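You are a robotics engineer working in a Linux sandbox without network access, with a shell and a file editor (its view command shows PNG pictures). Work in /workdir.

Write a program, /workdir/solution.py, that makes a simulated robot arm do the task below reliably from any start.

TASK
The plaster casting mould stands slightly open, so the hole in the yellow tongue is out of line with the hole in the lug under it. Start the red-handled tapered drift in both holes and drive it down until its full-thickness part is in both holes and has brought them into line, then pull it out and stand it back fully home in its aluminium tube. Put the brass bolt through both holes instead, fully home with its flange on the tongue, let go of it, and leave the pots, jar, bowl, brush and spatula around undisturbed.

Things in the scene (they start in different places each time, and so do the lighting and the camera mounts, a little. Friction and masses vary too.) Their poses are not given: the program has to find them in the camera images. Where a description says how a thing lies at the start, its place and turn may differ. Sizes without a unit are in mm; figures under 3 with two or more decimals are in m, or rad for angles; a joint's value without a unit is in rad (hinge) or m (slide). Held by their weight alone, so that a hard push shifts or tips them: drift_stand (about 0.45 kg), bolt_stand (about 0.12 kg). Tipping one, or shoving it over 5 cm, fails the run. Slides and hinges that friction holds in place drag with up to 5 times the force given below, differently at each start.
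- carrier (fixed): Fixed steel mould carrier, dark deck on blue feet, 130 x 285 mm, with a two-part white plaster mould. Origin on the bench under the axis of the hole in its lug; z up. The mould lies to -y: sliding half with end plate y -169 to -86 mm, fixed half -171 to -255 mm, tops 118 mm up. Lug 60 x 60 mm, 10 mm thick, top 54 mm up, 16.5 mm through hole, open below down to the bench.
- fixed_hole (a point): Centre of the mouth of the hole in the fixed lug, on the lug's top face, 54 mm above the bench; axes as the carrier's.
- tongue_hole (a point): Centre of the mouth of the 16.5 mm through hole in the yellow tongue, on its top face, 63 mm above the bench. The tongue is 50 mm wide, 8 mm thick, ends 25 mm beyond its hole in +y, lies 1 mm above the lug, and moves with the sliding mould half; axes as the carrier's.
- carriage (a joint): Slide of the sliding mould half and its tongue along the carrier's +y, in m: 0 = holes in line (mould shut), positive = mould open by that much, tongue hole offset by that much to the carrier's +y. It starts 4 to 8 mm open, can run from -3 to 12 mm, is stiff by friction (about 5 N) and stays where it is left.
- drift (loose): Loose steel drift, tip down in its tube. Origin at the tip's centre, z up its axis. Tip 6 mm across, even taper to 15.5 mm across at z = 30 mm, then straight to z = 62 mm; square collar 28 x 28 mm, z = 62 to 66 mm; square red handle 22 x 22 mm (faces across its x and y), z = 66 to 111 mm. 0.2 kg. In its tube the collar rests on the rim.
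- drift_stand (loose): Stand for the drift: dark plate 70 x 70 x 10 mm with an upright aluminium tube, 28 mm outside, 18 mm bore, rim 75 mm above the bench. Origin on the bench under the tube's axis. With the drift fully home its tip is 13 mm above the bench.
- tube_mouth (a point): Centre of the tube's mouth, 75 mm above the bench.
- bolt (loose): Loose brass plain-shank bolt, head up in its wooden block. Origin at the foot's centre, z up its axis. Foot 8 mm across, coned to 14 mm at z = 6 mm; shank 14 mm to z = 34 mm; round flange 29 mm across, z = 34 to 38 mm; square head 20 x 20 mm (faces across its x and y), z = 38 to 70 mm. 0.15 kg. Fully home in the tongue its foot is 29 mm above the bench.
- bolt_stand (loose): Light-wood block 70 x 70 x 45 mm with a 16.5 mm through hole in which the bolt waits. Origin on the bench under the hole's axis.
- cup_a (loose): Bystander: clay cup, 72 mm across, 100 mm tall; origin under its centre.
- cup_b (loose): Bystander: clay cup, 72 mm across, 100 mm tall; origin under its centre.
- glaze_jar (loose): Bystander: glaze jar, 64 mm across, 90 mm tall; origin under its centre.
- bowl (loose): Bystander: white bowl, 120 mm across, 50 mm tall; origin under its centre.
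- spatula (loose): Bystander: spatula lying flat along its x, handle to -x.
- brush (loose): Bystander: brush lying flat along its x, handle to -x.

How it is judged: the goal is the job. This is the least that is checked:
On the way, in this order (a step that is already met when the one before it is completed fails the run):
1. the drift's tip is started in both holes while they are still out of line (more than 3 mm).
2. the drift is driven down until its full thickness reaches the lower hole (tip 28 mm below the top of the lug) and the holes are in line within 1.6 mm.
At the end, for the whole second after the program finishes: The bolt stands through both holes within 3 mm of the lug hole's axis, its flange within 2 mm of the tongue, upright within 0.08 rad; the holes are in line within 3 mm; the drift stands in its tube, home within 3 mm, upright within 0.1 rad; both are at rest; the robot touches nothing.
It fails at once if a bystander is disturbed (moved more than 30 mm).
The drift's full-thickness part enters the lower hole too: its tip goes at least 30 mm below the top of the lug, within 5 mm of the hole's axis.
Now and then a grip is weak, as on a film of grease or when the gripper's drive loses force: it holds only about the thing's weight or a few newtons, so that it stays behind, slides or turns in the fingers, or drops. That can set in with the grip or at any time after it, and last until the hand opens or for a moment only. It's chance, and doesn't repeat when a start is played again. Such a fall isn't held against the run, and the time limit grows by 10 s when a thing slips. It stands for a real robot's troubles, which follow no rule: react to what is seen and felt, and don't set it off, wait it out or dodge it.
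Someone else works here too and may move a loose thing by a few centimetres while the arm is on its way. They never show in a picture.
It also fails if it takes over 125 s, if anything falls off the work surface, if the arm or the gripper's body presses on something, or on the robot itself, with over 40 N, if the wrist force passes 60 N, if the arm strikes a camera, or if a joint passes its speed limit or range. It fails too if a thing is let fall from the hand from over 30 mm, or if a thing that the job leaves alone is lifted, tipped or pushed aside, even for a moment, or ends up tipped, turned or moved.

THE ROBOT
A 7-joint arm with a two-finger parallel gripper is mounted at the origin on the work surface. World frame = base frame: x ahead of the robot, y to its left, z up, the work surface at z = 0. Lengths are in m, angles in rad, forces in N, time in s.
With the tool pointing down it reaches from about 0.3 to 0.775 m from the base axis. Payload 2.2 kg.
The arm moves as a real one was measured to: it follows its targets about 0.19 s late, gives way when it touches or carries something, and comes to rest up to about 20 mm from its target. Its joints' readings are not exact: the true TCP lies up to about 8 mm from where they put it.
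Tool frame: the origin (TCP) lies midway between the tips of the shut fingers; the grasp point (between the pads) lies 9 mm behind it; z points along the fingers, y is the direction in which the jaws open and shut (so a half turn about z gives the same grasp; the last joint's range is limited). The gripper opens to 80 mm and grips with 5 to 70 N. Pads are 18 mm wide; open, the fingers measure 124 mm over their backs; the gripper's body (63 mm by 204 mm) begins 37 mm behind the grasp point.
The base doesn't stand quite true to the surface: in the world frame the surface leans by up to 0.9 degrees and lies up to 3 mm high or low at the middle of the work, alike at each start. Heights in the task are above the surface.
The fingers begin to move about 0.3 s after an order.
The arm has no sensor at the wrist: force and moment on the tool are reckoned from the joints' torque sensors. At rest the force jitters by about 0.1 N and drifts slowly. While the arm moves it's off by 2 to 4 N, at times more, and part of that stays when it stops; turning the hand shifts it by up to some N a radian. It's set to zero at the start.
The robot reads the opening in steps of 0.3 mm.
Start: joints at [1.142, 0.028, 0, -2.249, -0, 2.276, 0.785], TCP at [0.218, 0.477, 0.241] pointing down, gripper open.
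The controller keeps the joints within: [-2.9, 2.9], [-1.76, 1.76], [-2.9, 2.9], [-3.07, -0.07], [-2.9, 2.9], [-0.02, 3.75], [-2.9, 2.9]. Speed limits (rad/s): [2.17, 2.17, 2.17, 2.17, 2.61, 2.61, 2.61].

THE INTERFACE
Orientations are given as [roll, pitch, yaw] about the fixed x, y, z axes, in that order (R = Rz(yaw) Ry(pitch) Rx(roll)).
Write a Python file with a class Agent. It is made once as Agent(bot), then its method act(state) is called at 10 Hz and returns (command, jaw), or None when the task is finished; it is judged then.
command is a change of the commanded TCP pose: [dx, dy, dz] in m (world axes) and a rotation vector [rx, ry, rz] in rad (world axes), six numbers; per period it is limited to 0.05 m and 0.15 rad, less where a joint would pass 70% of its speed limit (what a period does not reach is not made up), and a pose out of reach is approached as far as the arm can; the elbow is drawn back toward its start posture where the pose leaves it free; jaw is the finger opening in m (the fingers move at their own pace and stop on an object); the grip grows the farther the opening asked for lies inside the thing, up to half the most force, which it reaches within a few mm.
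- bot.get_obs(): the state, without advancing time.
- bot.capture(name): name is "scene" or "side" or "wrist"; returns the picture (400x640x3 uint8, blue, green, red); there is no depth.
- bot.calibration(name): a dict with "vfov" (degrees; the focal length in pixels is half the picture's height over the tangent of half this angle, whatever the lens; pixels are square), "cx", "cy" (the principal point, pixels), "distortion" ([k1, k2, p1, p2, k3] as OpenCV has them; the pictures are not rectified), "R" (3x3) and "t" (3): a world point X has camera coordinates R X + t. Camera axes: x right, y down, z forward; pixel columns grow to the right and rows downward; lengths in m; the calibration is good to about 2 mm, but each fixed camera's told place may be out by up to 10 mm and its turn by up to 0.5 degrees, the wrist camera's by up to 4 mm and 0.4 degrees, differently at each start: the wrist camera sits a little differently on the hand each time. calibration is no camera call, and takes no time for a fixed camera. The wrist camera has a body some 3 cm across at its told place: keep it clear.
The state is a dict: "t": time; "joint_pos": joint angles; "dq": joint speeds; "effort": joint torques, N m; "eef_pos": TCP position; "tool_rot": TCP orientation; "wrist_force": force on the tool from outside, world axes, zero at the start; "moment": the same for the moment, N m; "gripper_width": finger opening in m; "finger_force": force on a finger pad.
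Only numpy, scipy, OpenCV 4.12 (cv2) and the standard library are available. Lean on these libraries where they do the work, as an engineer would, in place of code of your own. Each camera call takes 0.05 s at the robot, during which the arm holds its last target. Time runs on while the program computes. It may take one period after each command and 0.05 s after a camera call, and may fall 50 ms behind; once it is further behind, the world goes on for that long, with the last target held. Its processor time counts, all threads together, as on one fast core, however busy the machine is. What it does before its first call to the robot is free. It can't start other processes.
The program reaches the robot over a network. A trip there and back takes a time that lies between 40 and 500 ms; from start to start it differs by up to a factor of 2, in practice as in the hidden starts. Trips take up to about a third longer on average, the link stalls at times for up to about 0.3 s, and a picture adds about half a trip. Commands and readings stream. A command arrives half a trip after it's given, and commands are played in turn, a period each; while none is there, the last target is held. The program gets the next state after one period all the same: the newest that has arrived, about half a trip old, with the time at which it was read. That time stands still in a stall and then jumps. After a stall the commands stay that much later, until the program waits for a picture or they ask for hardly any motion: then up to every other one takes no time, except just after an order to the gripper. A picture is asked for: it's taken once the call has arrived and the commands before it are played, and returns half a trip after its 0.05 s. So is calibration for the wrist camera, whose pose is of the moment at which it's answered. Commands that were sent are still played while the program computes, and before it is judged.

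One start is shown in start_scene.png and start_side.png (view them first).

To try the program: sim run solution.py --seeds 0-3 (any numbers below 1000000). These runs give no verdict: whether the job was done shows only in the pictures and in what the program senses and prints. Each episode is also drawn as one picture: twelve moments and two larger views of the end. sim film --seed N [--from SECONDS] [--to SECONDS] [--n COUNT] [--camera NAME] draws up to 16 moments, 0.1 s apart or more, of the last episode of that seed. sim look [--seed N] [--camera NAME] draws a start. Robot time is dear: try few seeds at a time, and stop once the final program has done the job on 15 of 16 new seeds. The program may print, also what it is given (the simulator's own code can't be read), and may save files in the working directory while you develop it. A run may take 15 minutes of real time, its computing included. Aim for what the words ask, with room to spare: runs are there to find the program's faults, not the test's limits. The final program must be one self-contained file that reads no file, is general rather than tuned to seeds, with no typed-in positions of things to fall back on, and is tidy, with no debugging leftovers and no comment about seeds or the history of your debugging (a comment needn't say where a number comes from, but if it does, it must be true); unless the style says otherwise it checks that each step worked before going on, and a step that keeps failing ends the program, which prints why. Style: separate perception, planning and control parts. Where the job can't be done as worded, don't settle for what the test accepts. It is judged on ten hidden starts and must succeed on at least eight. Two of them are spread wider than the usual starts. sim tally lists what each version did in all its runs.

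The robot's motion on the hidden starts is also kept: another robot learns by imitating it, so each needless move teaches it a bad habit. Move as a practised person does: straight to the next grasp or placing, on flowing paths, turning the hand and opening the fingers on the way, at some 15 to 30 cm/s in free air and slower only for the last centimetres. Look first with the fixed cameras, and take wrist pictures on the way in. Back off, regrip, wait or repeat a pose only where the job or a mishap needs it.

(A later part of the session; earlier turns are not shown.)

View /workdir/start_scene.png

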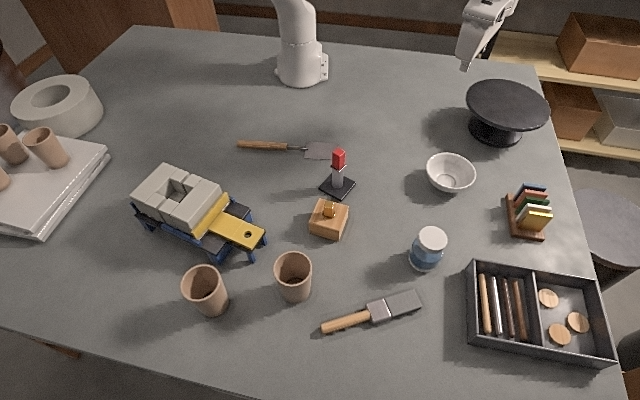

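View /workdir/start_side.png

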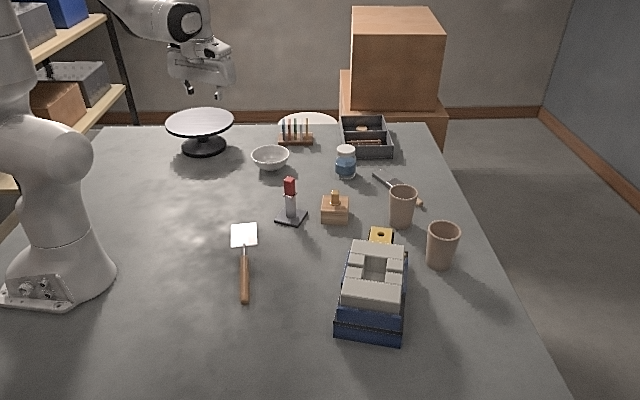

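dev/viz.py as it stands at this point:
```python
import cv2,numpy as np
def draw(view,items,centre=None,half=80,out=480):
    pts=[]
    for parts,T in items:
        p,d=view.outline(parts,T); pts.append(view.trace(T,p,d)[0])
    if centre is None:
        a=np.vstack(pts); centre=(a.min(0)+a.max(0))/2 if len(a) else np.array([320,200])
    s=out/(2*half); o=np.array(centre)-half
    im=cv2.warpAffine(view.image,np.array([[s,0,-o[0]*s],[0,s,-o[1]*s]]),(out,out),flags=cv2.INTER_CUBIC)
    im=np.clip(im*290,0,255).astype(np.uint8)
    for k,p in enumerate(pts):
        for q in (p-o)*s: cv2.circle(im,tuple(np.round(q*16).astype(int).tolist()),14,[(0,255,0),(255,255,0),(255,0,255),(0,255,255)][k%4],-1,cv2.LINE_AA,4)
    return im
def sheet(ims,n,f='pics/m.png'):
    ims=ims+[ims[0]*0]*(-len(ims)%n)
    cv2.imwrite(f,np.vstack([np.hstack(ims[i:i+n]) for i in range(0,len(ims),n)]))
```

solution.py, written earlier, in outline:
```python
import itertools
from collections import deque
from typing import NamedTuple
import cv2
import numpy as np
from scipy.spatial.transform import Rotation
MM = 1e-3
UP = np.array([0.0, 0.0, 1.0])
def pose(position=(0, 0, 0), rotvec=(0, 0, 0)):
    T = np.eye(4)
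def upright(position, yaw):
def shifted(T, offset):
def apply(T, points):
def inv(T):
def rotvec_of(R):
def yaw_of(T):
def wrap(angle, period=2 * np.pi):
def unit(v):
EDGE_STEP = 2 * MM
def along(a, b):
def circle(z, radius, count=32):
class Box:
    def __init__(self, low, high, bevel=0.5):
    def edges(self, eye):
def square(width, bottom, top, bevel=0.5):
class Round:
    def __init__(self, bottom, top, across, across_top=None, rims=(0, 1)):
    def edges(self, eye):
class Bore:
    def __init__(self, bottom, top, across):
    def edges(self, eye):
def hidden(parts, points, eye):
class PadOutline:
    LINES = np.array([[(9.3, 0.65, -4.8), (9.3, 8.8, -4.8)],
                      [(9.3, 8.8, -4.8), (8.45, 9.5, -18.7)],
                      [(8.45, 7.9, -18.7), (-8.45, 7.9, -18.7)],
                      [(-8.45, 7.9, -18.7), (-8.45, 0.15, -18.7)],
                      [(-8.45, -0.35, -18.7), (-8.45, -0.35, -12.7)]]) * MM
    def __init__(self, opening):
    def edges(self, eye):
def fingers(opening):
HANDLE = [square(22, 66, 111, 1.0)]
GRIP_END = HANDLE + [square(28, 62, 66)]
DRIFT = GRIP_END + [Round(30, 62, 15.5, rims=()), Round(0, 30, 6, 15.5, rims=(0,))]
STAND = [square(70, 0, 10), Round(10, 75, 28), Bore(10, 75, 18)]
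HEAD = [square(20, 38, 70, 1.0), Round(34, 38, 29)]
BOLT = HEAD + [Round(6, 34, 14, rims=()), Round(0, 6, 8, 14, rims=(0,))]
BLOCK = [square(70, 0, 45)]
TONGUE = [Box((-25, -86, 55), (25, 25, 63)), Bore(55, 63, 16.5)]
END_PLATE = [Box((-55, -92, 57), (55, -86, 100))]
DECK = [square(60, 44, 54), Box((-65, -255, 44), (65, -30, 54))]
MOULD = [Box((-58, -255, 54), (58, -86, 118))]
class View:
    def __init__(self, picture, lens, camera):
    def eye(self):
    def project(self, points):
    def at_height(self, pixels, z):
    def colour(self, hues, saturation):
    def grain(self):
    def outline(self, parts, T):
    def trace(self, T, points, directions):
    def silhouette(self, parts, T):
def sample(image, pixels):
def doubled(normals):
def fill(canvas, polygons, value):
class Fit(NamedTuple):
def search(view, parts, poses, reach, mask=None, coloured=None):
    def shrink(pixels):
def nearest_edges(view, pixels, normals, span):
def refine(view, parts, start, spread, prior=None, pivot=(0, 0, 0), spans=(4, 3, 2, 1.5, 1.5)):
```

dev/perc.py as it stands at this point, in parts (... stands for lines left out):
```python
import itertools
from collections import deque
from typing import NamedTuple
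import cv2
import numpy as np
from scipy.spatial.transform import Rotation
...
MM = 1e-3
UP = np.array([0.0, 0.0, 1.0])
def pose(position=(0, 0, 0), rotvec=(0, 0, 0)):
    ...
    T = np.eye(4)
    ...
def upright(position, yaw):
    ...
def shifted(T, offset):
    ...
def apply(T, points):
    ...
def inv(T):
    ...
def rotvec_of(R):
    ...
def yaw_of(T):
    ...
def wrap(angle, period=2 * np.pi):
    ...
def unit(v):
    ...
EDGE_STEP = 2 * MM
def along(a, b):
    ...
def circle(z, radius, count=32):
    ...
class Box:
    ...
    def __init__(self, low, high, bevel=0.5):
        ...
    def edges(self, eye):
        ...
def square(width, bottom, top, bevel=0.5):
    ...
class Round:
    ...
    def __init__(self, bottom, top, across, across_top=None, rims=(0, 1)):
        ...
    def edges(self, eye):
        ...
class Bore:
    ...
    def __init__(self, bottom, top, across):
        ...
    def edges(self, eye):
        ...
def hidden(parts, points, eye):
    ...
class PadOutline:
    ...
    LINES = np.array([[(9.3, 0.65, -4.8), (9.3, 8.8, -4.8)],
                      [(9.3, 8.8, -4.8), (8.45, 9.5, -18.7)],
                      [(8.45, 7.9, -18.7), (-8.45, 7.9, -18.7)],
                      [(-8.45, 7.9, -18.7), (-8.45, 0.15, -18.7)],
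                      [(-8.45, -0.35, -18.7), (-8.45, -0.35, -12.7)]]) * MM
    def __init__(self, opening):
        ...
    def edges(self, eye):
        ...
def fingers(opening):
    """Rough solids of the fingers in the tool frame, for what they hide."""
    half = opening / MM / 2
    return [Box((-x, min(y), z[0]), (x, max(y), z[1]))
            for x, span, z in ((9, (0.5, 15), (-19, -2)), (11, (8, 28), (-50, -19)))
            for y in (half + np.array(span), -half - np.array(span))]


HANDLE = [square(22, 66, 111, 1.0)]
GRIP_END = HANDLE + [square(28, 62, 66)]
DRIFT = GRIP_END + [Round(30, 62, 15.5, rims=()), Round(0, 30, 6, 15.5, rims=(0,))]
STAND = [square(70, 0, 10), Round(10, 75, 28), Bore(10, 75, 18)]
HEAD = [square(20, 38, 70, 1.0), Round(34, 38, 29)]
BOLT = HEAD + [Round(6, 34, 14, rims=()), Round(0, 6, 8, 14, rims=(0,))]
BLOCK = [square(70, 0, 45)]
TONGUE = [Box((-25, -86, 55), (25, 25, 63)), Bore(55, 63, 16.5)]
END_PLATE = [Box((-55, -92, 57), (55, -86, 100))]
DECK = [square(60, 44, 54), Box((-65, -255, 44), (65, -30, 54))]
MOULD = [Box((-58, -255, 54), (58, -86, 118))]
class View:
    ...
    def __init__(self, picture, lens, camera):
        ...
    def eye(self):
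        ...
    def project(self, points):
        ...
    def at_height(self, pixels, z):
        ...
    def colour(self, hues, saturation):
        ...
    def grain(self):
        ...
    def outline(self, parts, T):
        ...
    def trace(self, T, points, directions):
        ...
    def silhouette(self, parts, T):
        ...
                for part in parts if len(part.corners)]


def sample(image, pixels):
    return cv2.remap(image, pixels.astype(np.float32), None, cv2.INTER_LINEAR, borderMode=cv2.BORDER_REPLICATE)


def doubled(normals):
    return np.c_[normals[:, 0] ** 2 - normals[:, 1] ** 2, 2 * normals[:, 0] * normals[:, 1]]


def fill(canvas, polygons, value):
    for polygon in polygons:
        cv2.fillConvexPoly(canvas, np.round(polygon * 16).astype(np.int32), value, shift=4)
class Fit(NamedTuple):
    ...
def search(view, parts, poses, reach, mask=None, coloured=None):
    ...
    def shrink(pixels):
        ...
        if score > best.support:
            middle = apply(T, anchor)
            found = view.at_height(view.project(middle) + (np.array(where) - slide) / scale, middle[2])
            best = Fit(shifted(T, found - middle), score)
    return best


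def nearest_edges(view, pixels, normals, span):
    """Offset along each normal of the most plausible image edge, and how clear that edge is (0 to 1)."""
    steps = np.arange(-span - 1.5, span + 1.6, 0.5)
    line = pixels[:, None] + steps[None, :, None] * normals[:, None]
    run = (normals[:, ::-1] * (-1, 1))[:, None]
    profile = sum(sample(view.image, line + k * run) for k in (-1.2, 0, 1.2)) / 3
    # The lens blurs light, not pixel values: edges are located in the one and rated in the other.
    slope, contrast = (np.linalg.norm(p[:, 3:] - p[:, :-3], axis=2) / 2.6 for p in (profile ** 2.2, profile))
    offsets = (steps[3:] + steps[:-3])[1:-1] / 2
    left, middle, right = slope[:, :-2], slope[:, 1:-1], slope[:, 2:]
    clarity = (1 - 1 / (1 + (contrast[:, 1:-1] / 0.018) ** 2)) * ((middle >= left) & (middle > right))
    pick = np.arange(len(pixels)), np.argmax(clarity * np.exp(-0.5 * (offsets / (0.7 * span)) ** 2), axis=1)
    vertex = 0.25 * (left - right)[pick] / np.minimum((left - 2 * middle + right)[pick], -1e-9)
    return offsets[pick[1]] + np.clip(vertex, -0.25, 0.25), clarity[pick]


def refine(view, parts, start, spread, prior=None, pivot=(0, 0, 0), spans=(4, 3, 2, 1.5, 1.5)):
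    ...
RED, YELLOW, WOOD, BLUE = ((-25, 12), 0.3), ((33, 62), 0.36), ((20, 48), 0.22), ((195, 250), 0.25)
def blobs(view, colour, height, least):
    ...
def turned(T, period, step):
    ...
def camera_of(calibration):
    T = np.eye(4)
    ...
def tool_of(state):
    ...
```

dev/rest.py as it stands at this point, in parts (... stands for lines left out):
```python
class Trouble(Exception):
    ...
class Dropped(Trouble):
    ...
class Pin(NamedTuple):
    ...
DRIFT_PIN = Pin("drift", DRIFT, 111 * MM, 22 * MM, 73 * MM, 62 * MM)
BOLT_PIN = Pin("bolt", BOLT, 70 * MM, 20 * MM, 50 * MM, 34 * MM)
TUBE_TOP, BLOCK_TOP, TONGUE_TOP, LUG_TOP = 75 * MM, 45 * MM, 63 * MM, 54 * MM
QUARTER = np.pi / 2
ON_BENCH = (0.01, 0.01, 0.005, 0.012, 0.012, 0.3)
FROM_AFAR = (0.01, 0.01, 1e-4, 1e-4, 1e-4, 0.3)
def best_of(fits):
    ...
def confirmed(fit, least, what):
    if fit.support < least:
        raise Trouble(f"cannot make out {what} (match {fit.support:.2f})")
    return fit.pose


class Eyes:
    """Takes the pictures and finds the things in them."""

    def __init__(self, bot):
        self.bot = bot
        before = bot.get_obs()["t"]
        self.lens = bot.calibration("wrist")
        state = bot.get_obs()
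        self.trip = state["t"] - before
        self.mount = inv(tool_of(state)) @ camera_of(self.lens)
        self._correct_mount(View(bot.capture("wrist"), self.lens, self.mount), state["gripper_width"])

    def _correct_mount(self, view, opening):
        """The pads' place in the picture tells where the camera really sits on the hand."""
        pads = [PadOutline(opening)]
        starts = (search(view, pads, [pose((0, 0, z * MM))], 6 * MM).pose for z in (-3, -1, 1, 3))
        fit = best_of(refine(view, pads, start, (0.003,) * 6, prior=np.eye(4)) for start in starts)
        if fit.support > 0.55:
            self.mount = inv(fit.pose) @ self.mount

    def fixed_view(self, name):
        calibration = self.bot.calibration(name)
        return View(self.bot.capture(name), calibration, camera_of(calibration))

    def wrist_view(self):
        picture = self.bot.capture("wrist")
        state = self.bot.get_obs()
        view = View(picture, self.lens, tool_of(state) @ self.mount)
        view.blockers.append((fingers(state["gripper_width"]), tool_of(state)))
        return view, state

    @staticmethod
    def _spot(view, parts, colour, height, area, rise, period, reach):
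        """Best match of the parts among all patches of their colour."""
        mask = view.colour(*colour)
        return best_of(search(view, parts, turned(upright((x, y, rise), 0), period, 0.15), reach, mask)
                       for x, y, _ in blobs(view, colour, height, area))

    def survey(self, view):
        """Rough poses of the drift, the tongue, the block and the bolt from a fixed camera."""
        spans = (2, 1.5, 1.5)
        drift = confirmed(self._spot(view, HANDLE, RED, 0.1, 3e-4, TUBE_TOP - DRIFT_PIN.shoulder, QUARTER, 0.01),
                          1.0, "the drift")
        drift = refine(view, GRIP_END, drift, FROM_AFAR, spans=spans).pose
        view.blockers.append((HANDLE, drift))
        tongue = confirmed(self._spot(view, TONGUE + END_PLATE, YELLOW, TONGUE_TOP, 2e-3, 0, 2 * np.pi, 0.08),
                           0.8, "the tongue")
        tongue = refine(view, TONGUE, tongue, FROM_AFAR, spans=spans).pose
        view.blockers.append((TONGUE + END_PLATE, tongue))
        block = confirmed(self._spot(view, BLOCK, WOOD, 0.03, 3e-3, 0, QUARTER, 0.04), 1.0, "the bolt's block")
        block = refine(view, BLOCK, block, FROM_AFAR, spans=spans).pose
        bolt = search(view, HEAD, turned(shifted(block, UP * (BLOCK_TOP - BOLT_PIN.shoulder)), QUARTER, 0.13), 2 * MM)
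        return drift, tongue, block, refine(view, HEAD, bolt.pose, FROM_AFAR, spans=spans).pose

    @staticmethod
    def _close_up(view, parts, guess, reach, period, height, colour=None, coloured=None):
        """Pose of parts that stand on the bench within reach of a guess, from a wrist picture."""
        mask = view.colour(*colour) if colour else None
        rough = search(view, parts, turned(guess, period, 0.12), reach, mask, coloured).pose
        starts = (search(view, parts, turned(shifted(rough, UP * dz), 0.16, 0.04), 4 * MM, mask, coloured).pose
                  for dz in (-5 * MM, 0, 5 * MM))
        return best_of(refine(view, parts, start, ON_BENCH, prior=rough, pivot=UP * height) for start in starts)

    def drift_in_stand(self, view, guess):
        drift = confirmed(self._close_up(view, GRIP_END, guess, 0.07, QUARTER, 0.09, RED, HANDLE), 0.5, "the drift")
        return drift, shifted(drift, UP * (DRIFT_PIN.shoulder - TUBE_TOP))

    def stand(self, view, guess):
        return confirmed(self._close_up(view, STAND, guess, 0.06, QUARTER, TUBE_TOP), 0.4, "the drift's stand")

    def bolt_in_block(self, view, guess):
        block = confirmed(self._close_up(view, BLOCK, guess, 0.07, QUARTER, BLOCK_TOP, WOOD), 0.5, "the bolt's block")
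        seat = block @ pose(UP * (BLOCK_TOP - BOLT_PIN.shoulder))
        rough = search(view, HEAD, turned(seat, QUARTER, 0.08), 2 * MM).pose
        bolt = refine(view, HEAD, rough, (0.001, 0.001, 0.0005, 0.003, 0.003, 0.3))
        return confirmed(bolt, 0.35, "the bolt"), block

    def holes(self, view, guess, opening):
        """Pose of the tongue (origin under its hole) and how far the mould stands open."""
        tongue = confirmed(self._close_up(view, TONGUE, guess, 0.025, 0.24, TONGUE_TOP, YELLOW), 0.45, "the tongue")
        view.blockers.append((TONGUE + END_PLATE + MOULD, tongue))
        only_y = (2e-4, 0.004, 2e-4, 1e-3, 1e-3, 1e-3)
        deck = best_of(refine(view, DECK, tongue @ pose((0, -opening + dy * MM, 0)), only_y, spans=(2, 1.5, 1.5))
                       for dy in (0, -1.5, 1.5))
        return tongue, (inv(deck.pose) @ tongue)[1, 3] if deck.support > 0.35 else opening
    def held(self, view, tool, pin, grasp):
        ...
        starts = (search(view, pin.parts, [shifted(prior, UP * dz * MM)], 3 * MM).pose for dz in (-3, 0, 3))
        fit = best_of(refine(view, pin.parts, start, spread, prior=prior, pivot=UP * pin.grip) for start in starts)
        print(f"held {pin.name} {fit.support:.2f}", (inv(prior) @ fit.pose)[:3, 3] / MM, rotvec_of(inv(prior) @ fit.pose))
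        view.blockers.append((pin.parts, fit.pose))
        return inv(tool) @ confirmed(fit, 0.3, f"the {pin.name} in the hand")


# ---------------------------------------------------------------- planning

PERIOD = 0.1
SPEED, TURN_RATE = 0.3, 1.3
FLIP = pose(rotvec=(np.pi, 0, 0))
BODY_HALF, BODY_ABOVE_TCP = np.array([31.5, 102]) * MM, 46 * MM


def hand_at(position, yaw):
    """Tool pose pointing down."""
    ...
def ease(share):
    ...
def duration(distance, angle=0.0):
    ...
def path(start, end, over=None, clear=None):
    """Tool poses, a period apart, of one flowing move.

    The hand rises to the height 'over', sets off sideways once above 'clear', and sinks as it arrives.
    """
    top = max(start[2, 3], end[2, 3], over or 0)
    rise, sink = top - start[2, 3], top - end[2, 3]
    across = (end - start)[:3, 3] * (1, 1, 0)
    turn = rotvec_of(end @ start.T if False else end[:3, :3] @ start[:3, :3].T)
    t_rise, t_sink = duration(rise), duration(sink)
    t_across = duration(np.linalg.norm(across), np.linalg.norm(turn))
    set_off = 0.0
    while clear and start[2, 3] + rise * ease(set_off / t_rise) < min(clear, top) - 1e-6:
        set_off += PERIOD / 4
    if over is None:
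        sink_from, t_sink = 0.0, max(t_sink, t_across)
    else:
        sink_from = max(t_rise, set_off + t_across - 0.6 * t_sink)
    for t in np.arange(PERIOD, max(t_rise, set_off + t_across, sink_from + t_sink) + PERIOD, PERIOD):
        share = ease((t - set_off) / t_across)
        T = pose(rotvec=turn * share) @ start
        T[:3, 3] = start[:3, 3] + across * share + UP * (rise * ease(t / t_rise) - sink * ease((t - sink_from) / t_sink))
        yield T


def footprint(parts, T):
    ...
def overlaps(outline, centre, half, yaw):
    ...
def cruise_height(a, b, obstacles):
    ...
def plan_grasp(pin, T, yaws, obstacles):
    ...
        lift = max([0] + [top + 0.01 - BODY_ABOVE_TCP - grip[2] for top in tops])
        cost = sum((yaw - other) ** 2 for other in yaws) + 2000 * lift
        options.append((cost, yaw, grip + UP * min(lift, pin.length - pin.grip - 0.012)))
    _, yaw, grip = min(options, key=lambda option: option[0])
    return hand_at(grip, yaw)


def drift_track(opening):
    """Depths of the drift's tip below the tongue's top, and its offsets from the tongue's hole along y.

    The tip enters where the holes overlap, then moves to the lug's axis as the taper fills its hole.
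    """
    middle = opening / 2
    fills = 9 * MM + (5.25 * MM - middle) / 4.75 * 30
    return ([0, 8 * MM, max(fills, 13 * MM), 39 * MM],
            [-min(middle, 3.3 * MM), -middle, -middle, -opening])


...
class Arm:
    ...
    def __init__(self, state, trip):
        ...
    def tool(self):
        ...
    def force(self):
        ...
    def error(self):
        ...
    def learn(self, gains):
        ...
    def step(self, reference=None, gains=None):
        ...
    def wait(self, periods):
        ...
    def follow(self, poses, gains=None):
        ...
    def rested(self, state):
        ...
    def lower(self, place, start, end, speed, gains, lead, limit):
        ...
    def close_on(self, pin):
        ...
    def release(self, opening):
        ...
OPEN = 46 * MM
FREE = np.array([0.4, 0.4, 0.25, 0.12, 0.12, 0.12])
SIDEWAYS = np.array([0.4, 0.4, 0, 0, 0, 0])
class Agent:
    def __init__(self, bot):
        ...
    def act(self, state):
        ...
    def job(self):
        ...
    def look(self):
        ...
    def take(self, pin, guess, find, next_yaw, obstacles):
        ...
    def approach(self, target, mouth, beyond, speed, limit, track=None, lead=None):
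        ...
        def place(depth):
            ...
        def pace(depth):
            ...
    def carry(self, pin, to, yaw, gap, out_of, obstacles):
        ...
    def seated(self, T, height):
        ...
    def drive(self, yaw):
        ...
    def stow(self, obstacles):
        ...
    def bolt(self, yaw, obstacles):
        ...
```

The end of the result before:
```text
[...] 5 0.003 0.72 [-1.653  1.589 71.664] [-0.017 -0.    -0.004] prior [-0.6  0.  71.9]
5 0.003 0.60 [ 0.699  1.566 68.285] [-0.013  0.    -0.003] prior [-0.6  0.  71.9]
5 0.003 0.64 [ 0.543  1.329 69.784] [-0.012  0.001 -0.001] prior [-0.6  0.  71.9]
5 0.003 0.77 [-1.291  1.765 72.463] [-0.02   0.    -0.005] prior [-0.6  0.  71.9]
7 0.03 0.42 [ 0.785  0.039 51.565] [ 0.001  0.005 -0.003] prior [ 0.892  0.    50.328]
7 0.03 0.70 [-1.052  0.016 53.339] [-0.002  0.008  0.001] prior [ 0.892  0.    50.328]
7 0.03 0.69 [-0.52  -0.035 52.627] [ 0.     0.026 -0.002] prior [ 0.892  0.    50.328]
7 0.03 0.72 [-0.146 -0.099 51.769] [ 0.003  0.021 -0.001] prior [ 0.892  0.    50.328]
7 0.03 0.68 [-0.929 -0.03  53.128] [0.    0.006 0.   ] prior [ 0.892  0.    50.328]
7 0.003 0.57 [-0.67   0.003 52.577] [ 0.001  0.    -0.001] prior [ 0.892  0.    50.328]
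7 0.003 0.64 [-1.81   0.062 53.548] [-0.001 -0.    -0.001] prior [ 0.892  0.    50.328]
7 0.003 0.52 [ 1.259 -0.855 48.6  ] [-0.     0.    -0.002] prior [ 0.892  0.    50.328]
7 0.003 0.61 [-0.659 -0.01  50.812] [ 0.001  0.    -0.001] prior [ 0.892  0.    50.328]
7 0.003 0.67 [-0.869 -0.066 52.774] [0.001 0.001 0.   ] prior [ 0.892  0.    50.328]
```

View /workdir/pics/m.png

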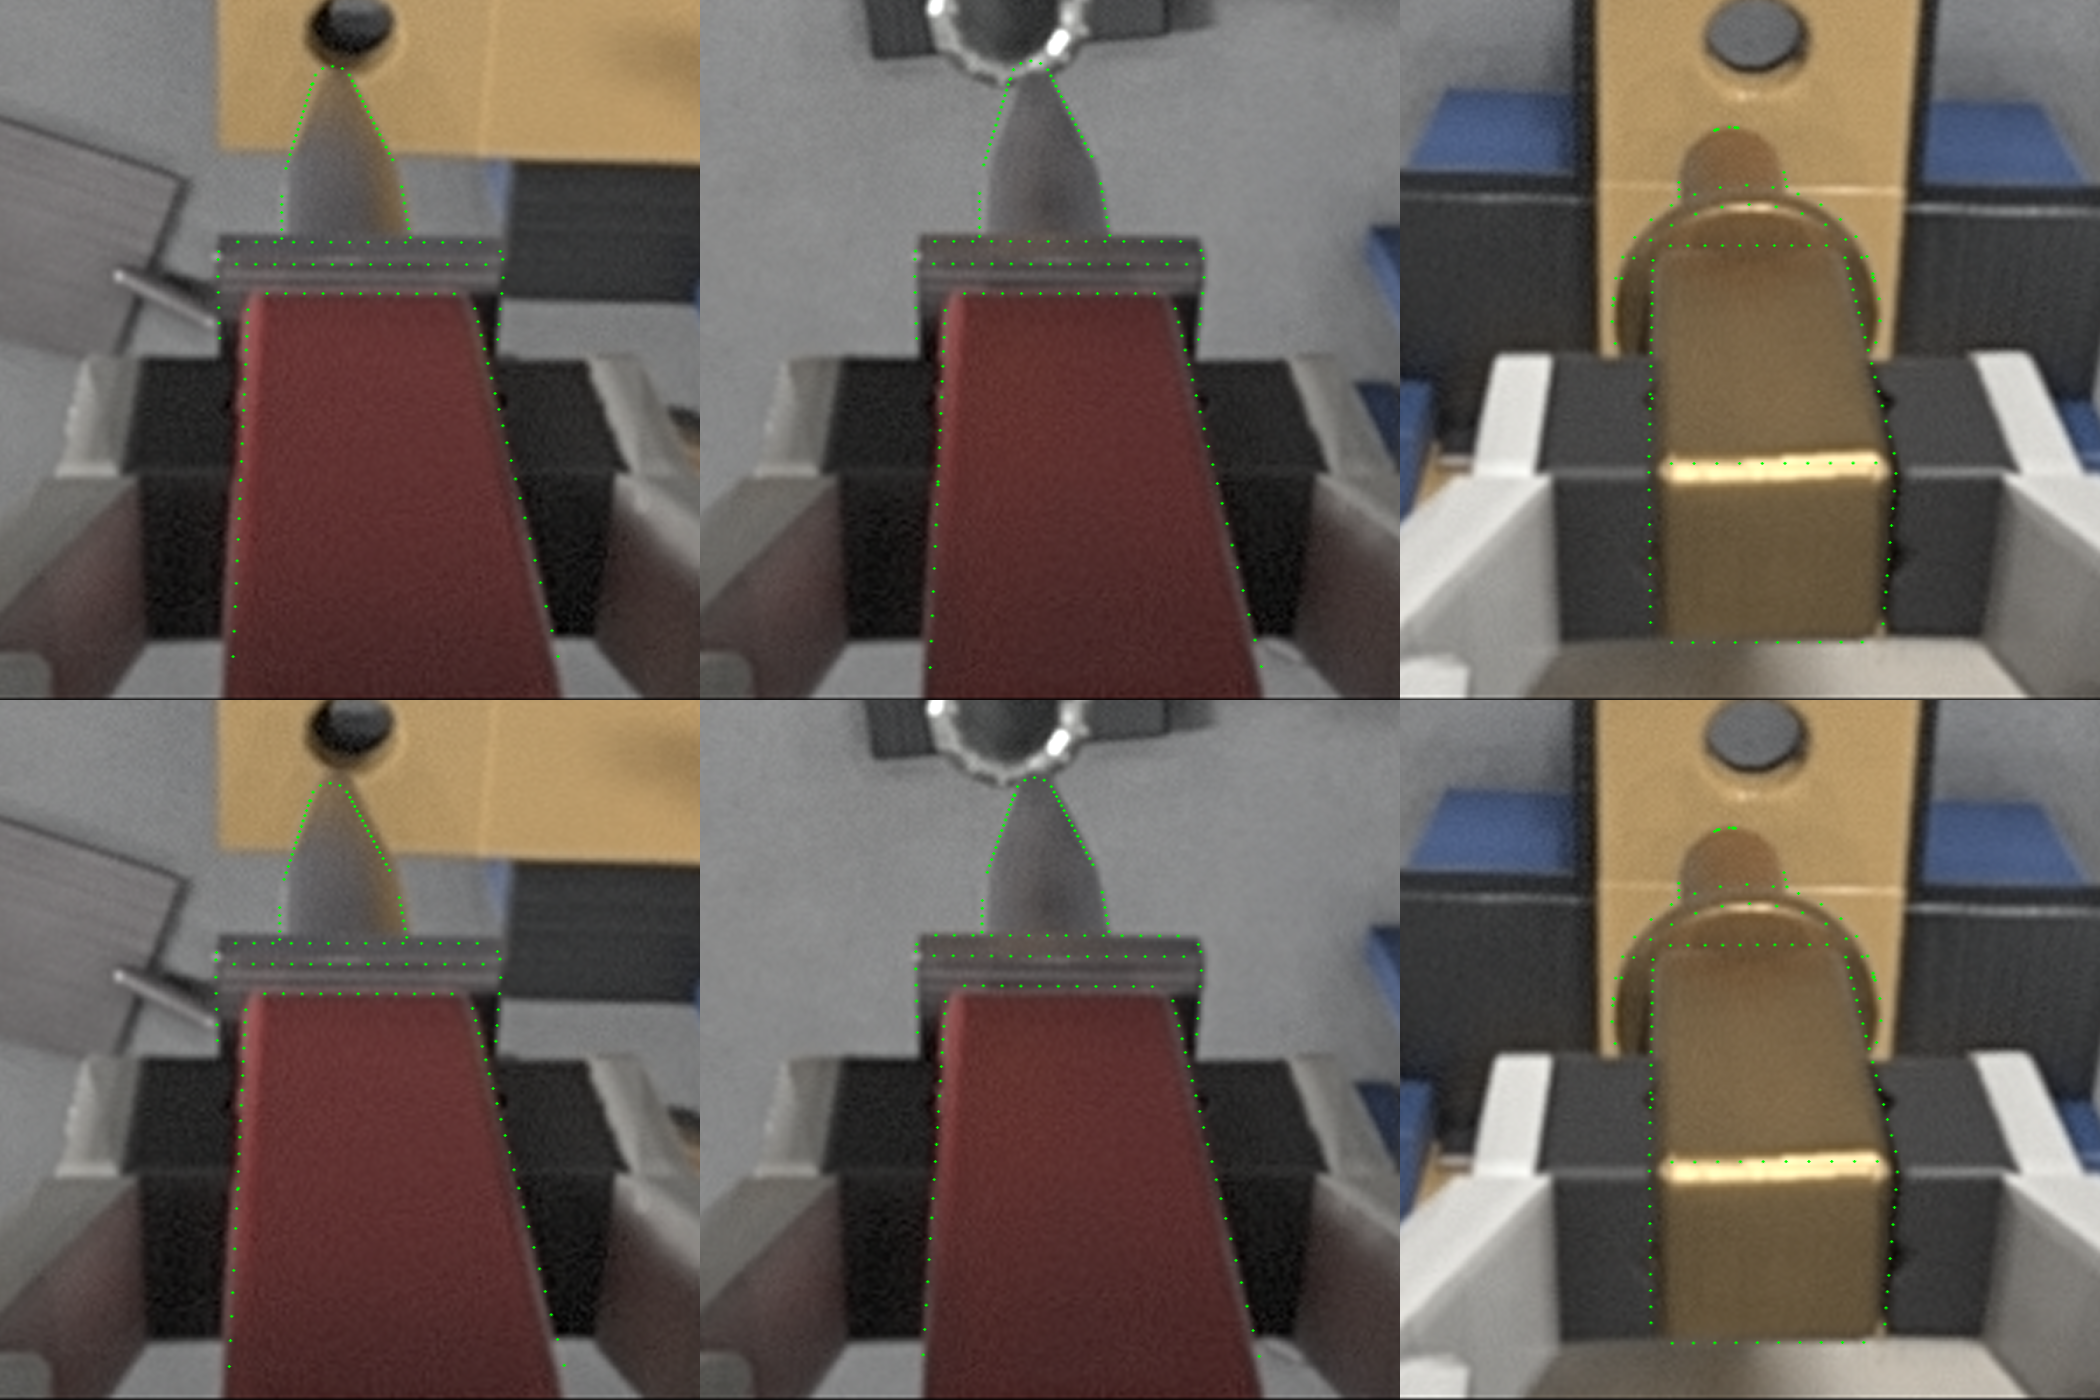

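```bash
cd /workdir; cat > dev/t5.py <<'E'
import sys,pickle; sys.path.insert(0,'.')
from solution import *; from viz import *
np.set_printoptions(precision=3,suppress=True,linewidth=200)
d=pickle.load(open('data/r_000.pk','rb'))
for k,pin in ((3,DRIFT_PIN),(5,DRIFT_PIN),(7,BOLT_PIN)):
  p=d['pics'][k]; T=tool_of(p['st'])
  v=View(p['im'],d['cal']['wrist'],T@d['mount']); v.blockers=[(fingers(p['st']['gripper_width']),T)]
  prior=T@(pose((-.0006,0,.0719))@FLIP if k==5 else p['grasp'])
  for b in (.5,1,1.5,2,2.5):
   for b2 in (.3,.8):
    parts=[square(22,66,111,b),square(28,62,66,b2)]+DRIFT[2:] if k<7 else [square(20,38,70,b),Round(34+b2/2,38-b2/2,29-b2)]+BOLT[2:]
    F=[refine(v,parts,search(v,parts,[prior@pose((dx*MM,0,dz*MM))],2*MM).pose,(.003,.0007,.003,.006,.015,.01),prior=prior,pivot=UP*pin.grip) for dx,dz in ((0,0),(-1,-2),(1,2),(-1,2),(1,-2),(0,1),(0,-1),(0,3))]
    f=best_of(F);G=inv(T)@f.pose
    print(k,b,b2,'%.2f %.2f'%(f.support,np.mean([x.support for x in F])),G[:3,3]/MM,rotvec_of(G@FLIP))
for k,g in ((2,upright([.536,.1587,.014],.287)),(6,upright([.6392,.1938,.0163],.549))):
  p=d['pics'][k]; T=tool_of(p['st']); v=View(p['im'],d['cal']['wrist'],T@d['mount'])
  for b in (.5,1,1.5,2,2.5):
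    parts=[square(22,66,111,b),square(28,62,66)] if k==2 else [square(20,38,70,b),HEAD[1]]
    f=Eyes._close_up(v,parts,g,.004,.2,.06); print(k,b,'%.2f'%f.support,f.pose[:3,3]/MM)
E
python3 dev/t5.py
```

```text
3 0.5 0.3 0.68 0.64 [ 0.433  1.563 69.578] [-0.013 -0.001 -0.002]
3 0.5 0.8 0.68 0.63 [ 0.521  1.531 69.493] [-0.013 -0.002 -0.003]
3 1 0.3 0.66 0.63 [-1.928  1.374 72.333] [-0.014  0.002 -0.004]
3 1 0.8 0.69 0.64 [-1.53   1.449 71.537] [-0.017  0.    -0.005]
3 1.5 0.3 0.71 0.65 [-1.216  1.727 72.824] [-0.016  0.014 -0.003]
3 1.5 0.8 0.69 0.62 [-1.148  1.725 72.704] [-0.016  0.014 -0.003]
3 2 0.3 0.74 0.68 [-0.969  1.673 72.561] [-0.015  0.011 -0.003]
3 2 0.8 0.79 0.68 [ 0.054  1.632 71.894] [-0.018  0.011 -0.001]
3 2.5 0.3 0.73 0.72 [ 0.36   1.609 69.737] [-0.014 -0.001 -0.002]
3 2.5 0.8 0.73 0.71 [ 0.651  1.504 69.299] [-0.013 -0.001 -0.003]
5 0.5 0.3 0.80 0.67 [ 0.189  1.698 71.853] [-0.019  0.024 -0.003]
5 0.5 0.8 0.74 0.67 [ 0.434  1.646 71.599] [-0.019  0.025 -0.003]
5 1 0.3 0.78 0.68 [-0.059  1.607 71.652] [-0.017  0.021 -0.004]
5 1 0.8 0.78 0.72 [ 0.329  1.587 71.453] [-0.017  0.024 -0.003]
5 1.5 0.3 0.74 0.68 [ 0.408  1.478 72.231] [-0.015  0.021 -0.001]
5 1.5 0.8 0.77 0.71 [ 0.565  1.369 72.281] [-0.014  0.022 -0.001]
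5 2 0.3 0.76 0.74 [ 0.783  1.264 71.375] [-0.012  0.024 -0.003]
5 2 0.8 0.73 0.70 [ 0.841  1.277 71.159] [-0.012  0.024 -0.002]
5 2.5 0.3 0.73 0.71 [ 0.91   1.023 70.919] [-0.009  0.017 -0.001]
5 2.5 0.8 0.75 0.72 [ 1.305  0.9   70.457] [-0.008  0.017 -0.001]
7 0.5 0.3 0.70 0.67 [ 0.044 -0.118 51.239] [ 0.002  0.017 -0.001]
7 0.5 0.8 0.67 0.66 [ 0.45  -0.128 50.446] [0.001 0.013 0.   ]
7 1 0.3 0.70 0.67 [ 0.135 -0.133 51.094] [0.003 0.016 0.   ]
7 1 0.8 0.68 0.66 [ 0.617 -0.153 50.154] [0.001 0.011 0.001]
7 1.5 0.3 0.71 0.70 [ 0.084 -0.139 51.14 ] [ 0.002  0.016 -0.001]
7 1.5 0.8 0.70 0.65 [ 0.703 -0.204 49.946] [ 0.003  0.009 -0.   ]
7 2 0.3 0.74 0.69 [-0.404 -0.015 52.011] [-0.001  0.001  0.001]
7 2 0.8 0.70 0.69 [ 0.082 -0.107 51.224] [ 0.001 -0.003  0.002]
7 2.5 0.3 0.73 0.70 [-0.2   -0.073 51.832] [ 0.     0.017 -0.001]
7 2.5 0.8 0.76 0.71 [ 0.322 -0.133 50.756] [ 0.    -0.004  0.002]
2 0.5 0.89 [535.689 158.631  13.309]
2 1 0.88 [536.101 158.674  14.158]
2 1.5 0.85 [533.206 157.834  13.09 ]
2 2 0.83 [536.752 158.705  16.035]
2 2.5 0.85 [534.115 157.582  12.239]
6 0.5 0.79 [638.375 193.242  13.919]
6 1 0.80 [639.522 193.895  16.738]
6 1.5 0.79 [639.288 193.663  15.751]
6 2 0.75 [639.605 193.999  16.833]
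6 2.5 0.73 [639.966 194.937  18.778]
```

```bash
cd /workdir; python3 - <<'E'
s=open('dev/perc.py').read()
s=s.replace("square(22, 66, 111, 1.0)","square(22, 66, 111, 1.8)").replace("square(28, 62, 66)]","square(28, 62, 66, 0.7)]").replace("HEAD = [square(20, 38, 70, 1.0), Round(34, 38, 29)]","HEAD = [square(20, 38, 70, 1.5), Round(34.3, 37.7, 28.5)]")
s=s.replace('''def nearest_edges(''','''def scan(view, parts, poses):
    """Score many similar poses (n x 4 x 4) by how well their outlines follow the picture's edges."""
    points, directions = view.outline(parts, poses[0])
    pixels, ahead = (view.project(p @ poses[:, :3, :3].transpose(0, 2, 1) + poses[:, None, :3, 3])
                     for p in (points, points + directions * 1e-4))
    return -np.sum(sample(view.grain(), pixels) * doubled(unit(ahead - pixels)), axis=2).mean(axis=1)


def nearest_edges(''')
s=s.replace('''def doubled(normals):
    return np.c_[normals[:, 0] ** 2 - normals[:, 1] ** 2, 2 * normals[:, 0] * normals[:, 1]]''','''def doubled(directions):
    x, y = directions[..., 0], directions[..., 1]
    return np.stack([x * x - y * y, 2 * x * y], axis=-1)''')
open('dev/perc.py','w').write(s)

s=open('dev/rest.py').read()
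s=s.replace('''        before = bot.get_obs()["t"]
''','').replace('''        self.trip = state["t"] - before
''','')
a=s.index("    def held("); b=s.index("# ---------------------------------------------------------------- planning")
s=s[:a]+'''    @staticmethod
    def held(view, tool, pin, grasp):
        """Pose of the held pin in the tool frame; it may have slid or turned since it was as 'grasp' says."""
        pads = pose((0, 0, -9 * MM))
        pivot = apply(inv(grasp), pads[:3, 3])
        spread = (0.002, 0.001, 0.002, 0.01, 0.015, 0.01)
        expected = tool @ grasp
        starts = (search(view, pin.parts, [expected @ pose(UP * dz * MM)], 2 * MM).pose for dz in (-2, 0, 1.5, 3))
        fit = best_of(refine(view, pin.parts, start, spread, expected, pivot) for start in starts)
        turns = np.array([tool @ pads @ pose((x * MM, 0, 0), (0, pitch, 0)) @ inv(pads) @ grasp
                          for pitch in sorted(np.arange(-0.45, 0.46, 0.03), key=abs) for x in (0, -3, 3)])
        slides = np.array([pose(UP * (pivot[2] - 9 * MM - grip))
                           for grip in sorted(np.arange(pin.shoulder + 3 * MM, pin.length - 3 * MM, MM),
                                              key=lambda grip: abs(grip - pin.grip))])
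        poses = (turns[:, None] @ slides).reshape(-1, 4, 4)
        slipped = best_of(refine(view, pin.parts, poses[k], spread, pivot=pivot)
                          for k in np.argsort(scan(view, pin.parts, poses))[-4:])
        print("held", pin.name, "%.2f %.2f" % (fit.support, slipped.support), grasp[:3, 3] / MM, *[
              np.r_[(inv(tool) @ f.pose)[:3, 3] / MM, rotvec_of(inv(tool) @ f.pose @ FLIP)] for f in (fit, slipped)])
        if slipped.support > fit.support + 0.08:
            fit = slipped
        view.blockers.append((pin.parts, fit.pose))
        return inv(tool) @ confirmed(fit, 0.35, f"the {pin.name} in the hand")


'''+s[b:]
s=s.replace("end @ start.T if False else ","").replace("SPEED, TURN_RATE = 0.3, 1.3","SPEED, TURN_RATE = 0.3, 1.15")
s=s.replace("t_rise, t_sink = duration(rise), duration(sink)","t_rise, t_sink = duration(rise) * 1.3, duration(sink)")
a=s.index("def drift_track(")
s=s[:a]+'''def descent(start, goal, point, mouth, track=None):
    """The way from the tool pose 'start' down to 'goal', as a function of the working point's depth.

    Depth counts from a mouth that lies 'mouth' above the goal; the hand is in line before it gets
    there. Returns the function, the depth at the start, and the pace while lining up.
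    """
    end = apply(goal, point)
    gap = apply(start, point) - end
    first = mouth - gap[2]
    run = max(-first - LINED_UP, 5 * MM)
    turn = rotvec_of(start @ inv(goal))
    aside = gap * (1, 1, 0) - (track(first) if track else 0)

    def place(depth):
        share = 1 - ease((depth - first) / run)
        T = pose(rotvec=turn * share) @ goal
        T[:3, 3] += end - apply(T, point) + aside * share + UP * (mouth - depth) + (track(depth) if track else 0)
        return T

    return place, first, min(0.07, run / duration(np.linalg.norm(aside), np.linalg.norm(turn)))


def drift_track(tongue, opening, lean):
    """Offset of the drift's tip from the tongue's hole as a function of its depth below the tongue's top.

    The tip enters where the holes overlap, leans toward the lug's hole on its way down to it,
    and moves onto that hole's axis as the taper fills it.
    """
    overlap = min(opening / 2, 2.6 * MM) - lean
    depths = np.array([0, 6, 25, 39]) * MM
    offsets = [-min(opening / 2, 2.8 * MM), overlap - opening, overlap - opening, -opening]
    return lambda depth: tongue[:3, 1] * np.interp(depth, depths, offsets)


# ---------------------------------------------------------------- control

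class ArmModel:
    """Predicts how far friction, damping and load hold the arm back; constants fitted to logged moves."""

    LINKS = [pose((a, 0, 0), (twist * QUARTER, 0, 0)) @ pose((0, 0, d)) for a, d, twist in
             ((0, 0.333, 0), (0, 0, -1), (0, 0.316, 1), (0.0825, 0, 1), (-0.0825, 0.384, -1), (0, 0, 1), (0.088, 0, 1))]
    STIFFNESS = np.repeat([400, 6.5], 3), np.diag([38, 54, 37, 15.5, 58, 69, 10])
    DAMPING = np.repeat([36, 1.2], 3), np.diag([5.3, 9.5, 4.7, 5, 3, 5.5, 0.7])
    FRICTION = 0.9 * np.array([0.8, 1.45, 0.45, 0.8, 1.2, 2.2, 0.48])
    LAG, ELBOW_RETURN, REVERSAL = 0.13, 0.06, 0.002

    def __init__(self):
        self.sliding = np.zeros(7)
        self.rates = np.zeros(7)

    def jacobian(self, state):
        frames = np.array(list(itertools.accumulate(
            (link @ upright((0, 0, 0), angle) for link, angle in zip(self.LINKS, state["joint_pos"])), np.matmul)))
        axes = frames[:, :3, 2]
        return np.hstack([np.cross(axes, state["eef_pos"] - frames[:, :3, 3]), axes]).T

    def lead(self, state, move, weight):
        """Offset to add to the target so that the arm makes this period's move with an even lag."""
        J = self.jacobian(state)
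        inverse = np.linalg.pinv(J)
        turns = inverse @ move - (np.eye(7) - inverse @ J)[:, 2] * self.ELBOW_RETURN * state["joint_pos"][2]
        self.sliding = np.clip(self.sliding + turns / self.REVERSAL, -1, 1)
        self.rates += (turns / PERIOD - self.rates) * 0.6
        K, D = (J.T * at_tool @ J + at_joints for at_tool, at_joints in (self.STIFFNESS, self.DAMPING))
        return J @ np.linalg.solve(K, self.FRICTION * self.sliding + (D - self.LAG * K) @ self.rates + J[2] * weight)


def difference(a, b):
    """Shift and turn, in world axes, from pose b to pose a."""
    return np.r_[(a - b)[:3, 3], rotvec_of(a[:3, :3] @ b[:3, :3].T)]


def nudged(T, change):
    return shifted(pose(T[:3, 3], change[3:]) @ pose(-T[:3, 3]) @ T, change[:3])


class Arm:
    """Streams reference poses, corrected by the model and trimmed by the error that is still seen."""

    FREE = np.array([0.3, 0.3, 0.15, 0.1, 0.1, 0.1])
    MEMORY = 18
    GIVE = 1.1 * MM

    def __init__(self, state):
        self.state = state
        self.model = ArmModel()
        self.reference = self.aimed = self.sent = tool_of(state)
        self.jaw = state["gripper_width"]
        self.trim = np.zeros(6)
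        self.history = deque([(self.reference, self.trim)] * self.MEMORY, maxlen=self.MEMORY)
        self.delays = deque([6], maxlen=15)
        self.holding = self.grasp = None

    @property
    def tool(self):
        return tool_of(self.state)

    @property
    def point(self):
        """The working point in the tool frame: the held pin's lower end, or the TCP."""
        return self.grasp[:3, 3] if self.holding else np.zeros(3)

    @property
    def delay(self):
        """Periods from sending a pose to reading that the arm is there."""
        return int(round(np.median(self.delays)))

    def _time_the_link(self):
        places = np.array([T[:3, 3] for T, _ in self.history])[::-1]
        age = np.argmin(np.linalg.norm(places - self.state["eef_pos"], axis=1))
        if 0 < age < self.MEMORY - 5 and np.linalg.norm(np.diff(places[age - 1:age + 2], axis=0), axis=1).min() > 8 * MM:
            self.delays.append(age + 1)

    def error(self):
        """Shift and turn from the working point to the nearest place on its recent reference."""
        at_point = pose(self.point)
        now = self.tool @ at_point
        recent = list(self.history)[::-1][max(self.delay - 3, 0):self.delay + 4]
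        gaps = np.array([difference(T @ at_point, now) for T, _ in recent])
        gaps = np.linspace(gaps[:-1], gaps[1:], 11).reshape(-1, 6)
        return gaps[np.argmin(np.linalg.norm(gaps * (1, 1, 1, 0.05, 0.05, 0.05), axis=1))]

    def learn(self, gains):
        """Move the trim toward cancelling the error, allowing for trim that has yet to take effect."""
        lever = self.reference[:3, :3] @ self.point
        pending = self.trim - self.history[-self.delay][1]
        pending[:3] += np.cross(pending[3:], lever)
        change = gains * (self.error() - pending)
        change[:3] -= np.cross(change[3:], lever)
        limit = np.repeat([0.03, 0.08], 3)
        self.trim = np.clip(self.trim + change, -limit, limit)

    def step(self, reference=None):
        """One period."""
        self._time_the_link()
        if reference is not None:
            self.reference = reference
        self.history.append((self.reference, self.trim))
        aimed = nudged(self.reference, self.trim)
        weight = self.holding.weight if self.holding else 0
        target = nudged(aimed, self.model.lead(self.state, difference(aimed, self.aimed), weight))
        command = difference(target, self.sent)
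        command /= max(1, np.linalg.norm(command[:3]) / 0.045, np.linalg.norm(command[3:]) / 0.14)
        self.aimed, self.sent = aimed, nudged(self.sent, command)
        yield command, self.jaw
        self.check_grip()

    def check_grip(self):
        if self.holding and self.state["gripper_width"] < self.holding.width - 3 * MM:
            pin, self.holding = self.holding, None
            raise Dropped(f"the {pin.name} slipped out of the fingers")

    def wait(self, periods):
        for _ in range(periods):
            yield from self.step()

    def follow(self, poses):
        for reference in poses:
            yield from self.step(reference)

    def rested(self, state, free):
        """Take up a reading made with all commands played and the arm at rest."""
        self.state = state
        self.history.extend([(self.reference, self.trim)] * self.MEMORY)
        self.check_grip()
        if free:
            self.learn(np.ones(6))

    def lower(self, place, depth, end, pace, limit):
        """Step the reference down the poses place(depth), reporting the depth reached and the push.

        The error is trimmed away until the mouth. Against resistance the reference runs on past 'end'
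        by as much as the arm gives way; it never leads by more than gives the force limit(reached).
        """
        level = apply(place(0.0), self.point)[2]
        idle = self.state["wrist_force"][2]
        speed = 0.0
        while True:
            reached = level - apply(self.tool, self.point)[2]
            push = self.state["wrist_force"][2] - idle
            if reached < -3 * MM:
                idle += 0.2 * np.clip(push, -2, 2)
                self.learn(self.FREE)
            last = min(end + self.GIVE * max(push - 3, 0), reached + self.GIVE * limit(reached) + speed * self.delay * PERIOD)
            speed = min(pace(depth, reached), speed + 0.04, 0.012 + 5 * abs(last - depth))
            depth = min(depth + speed * PERIOD, max(last, depth - speed * PERIOD))
            speed *= depth < last or 0.5
            yield from self.step(place(depth))
            yield Progress(depth, reached, push)


'''
open('dev/rest.py','w').write(s)
E
echo
```

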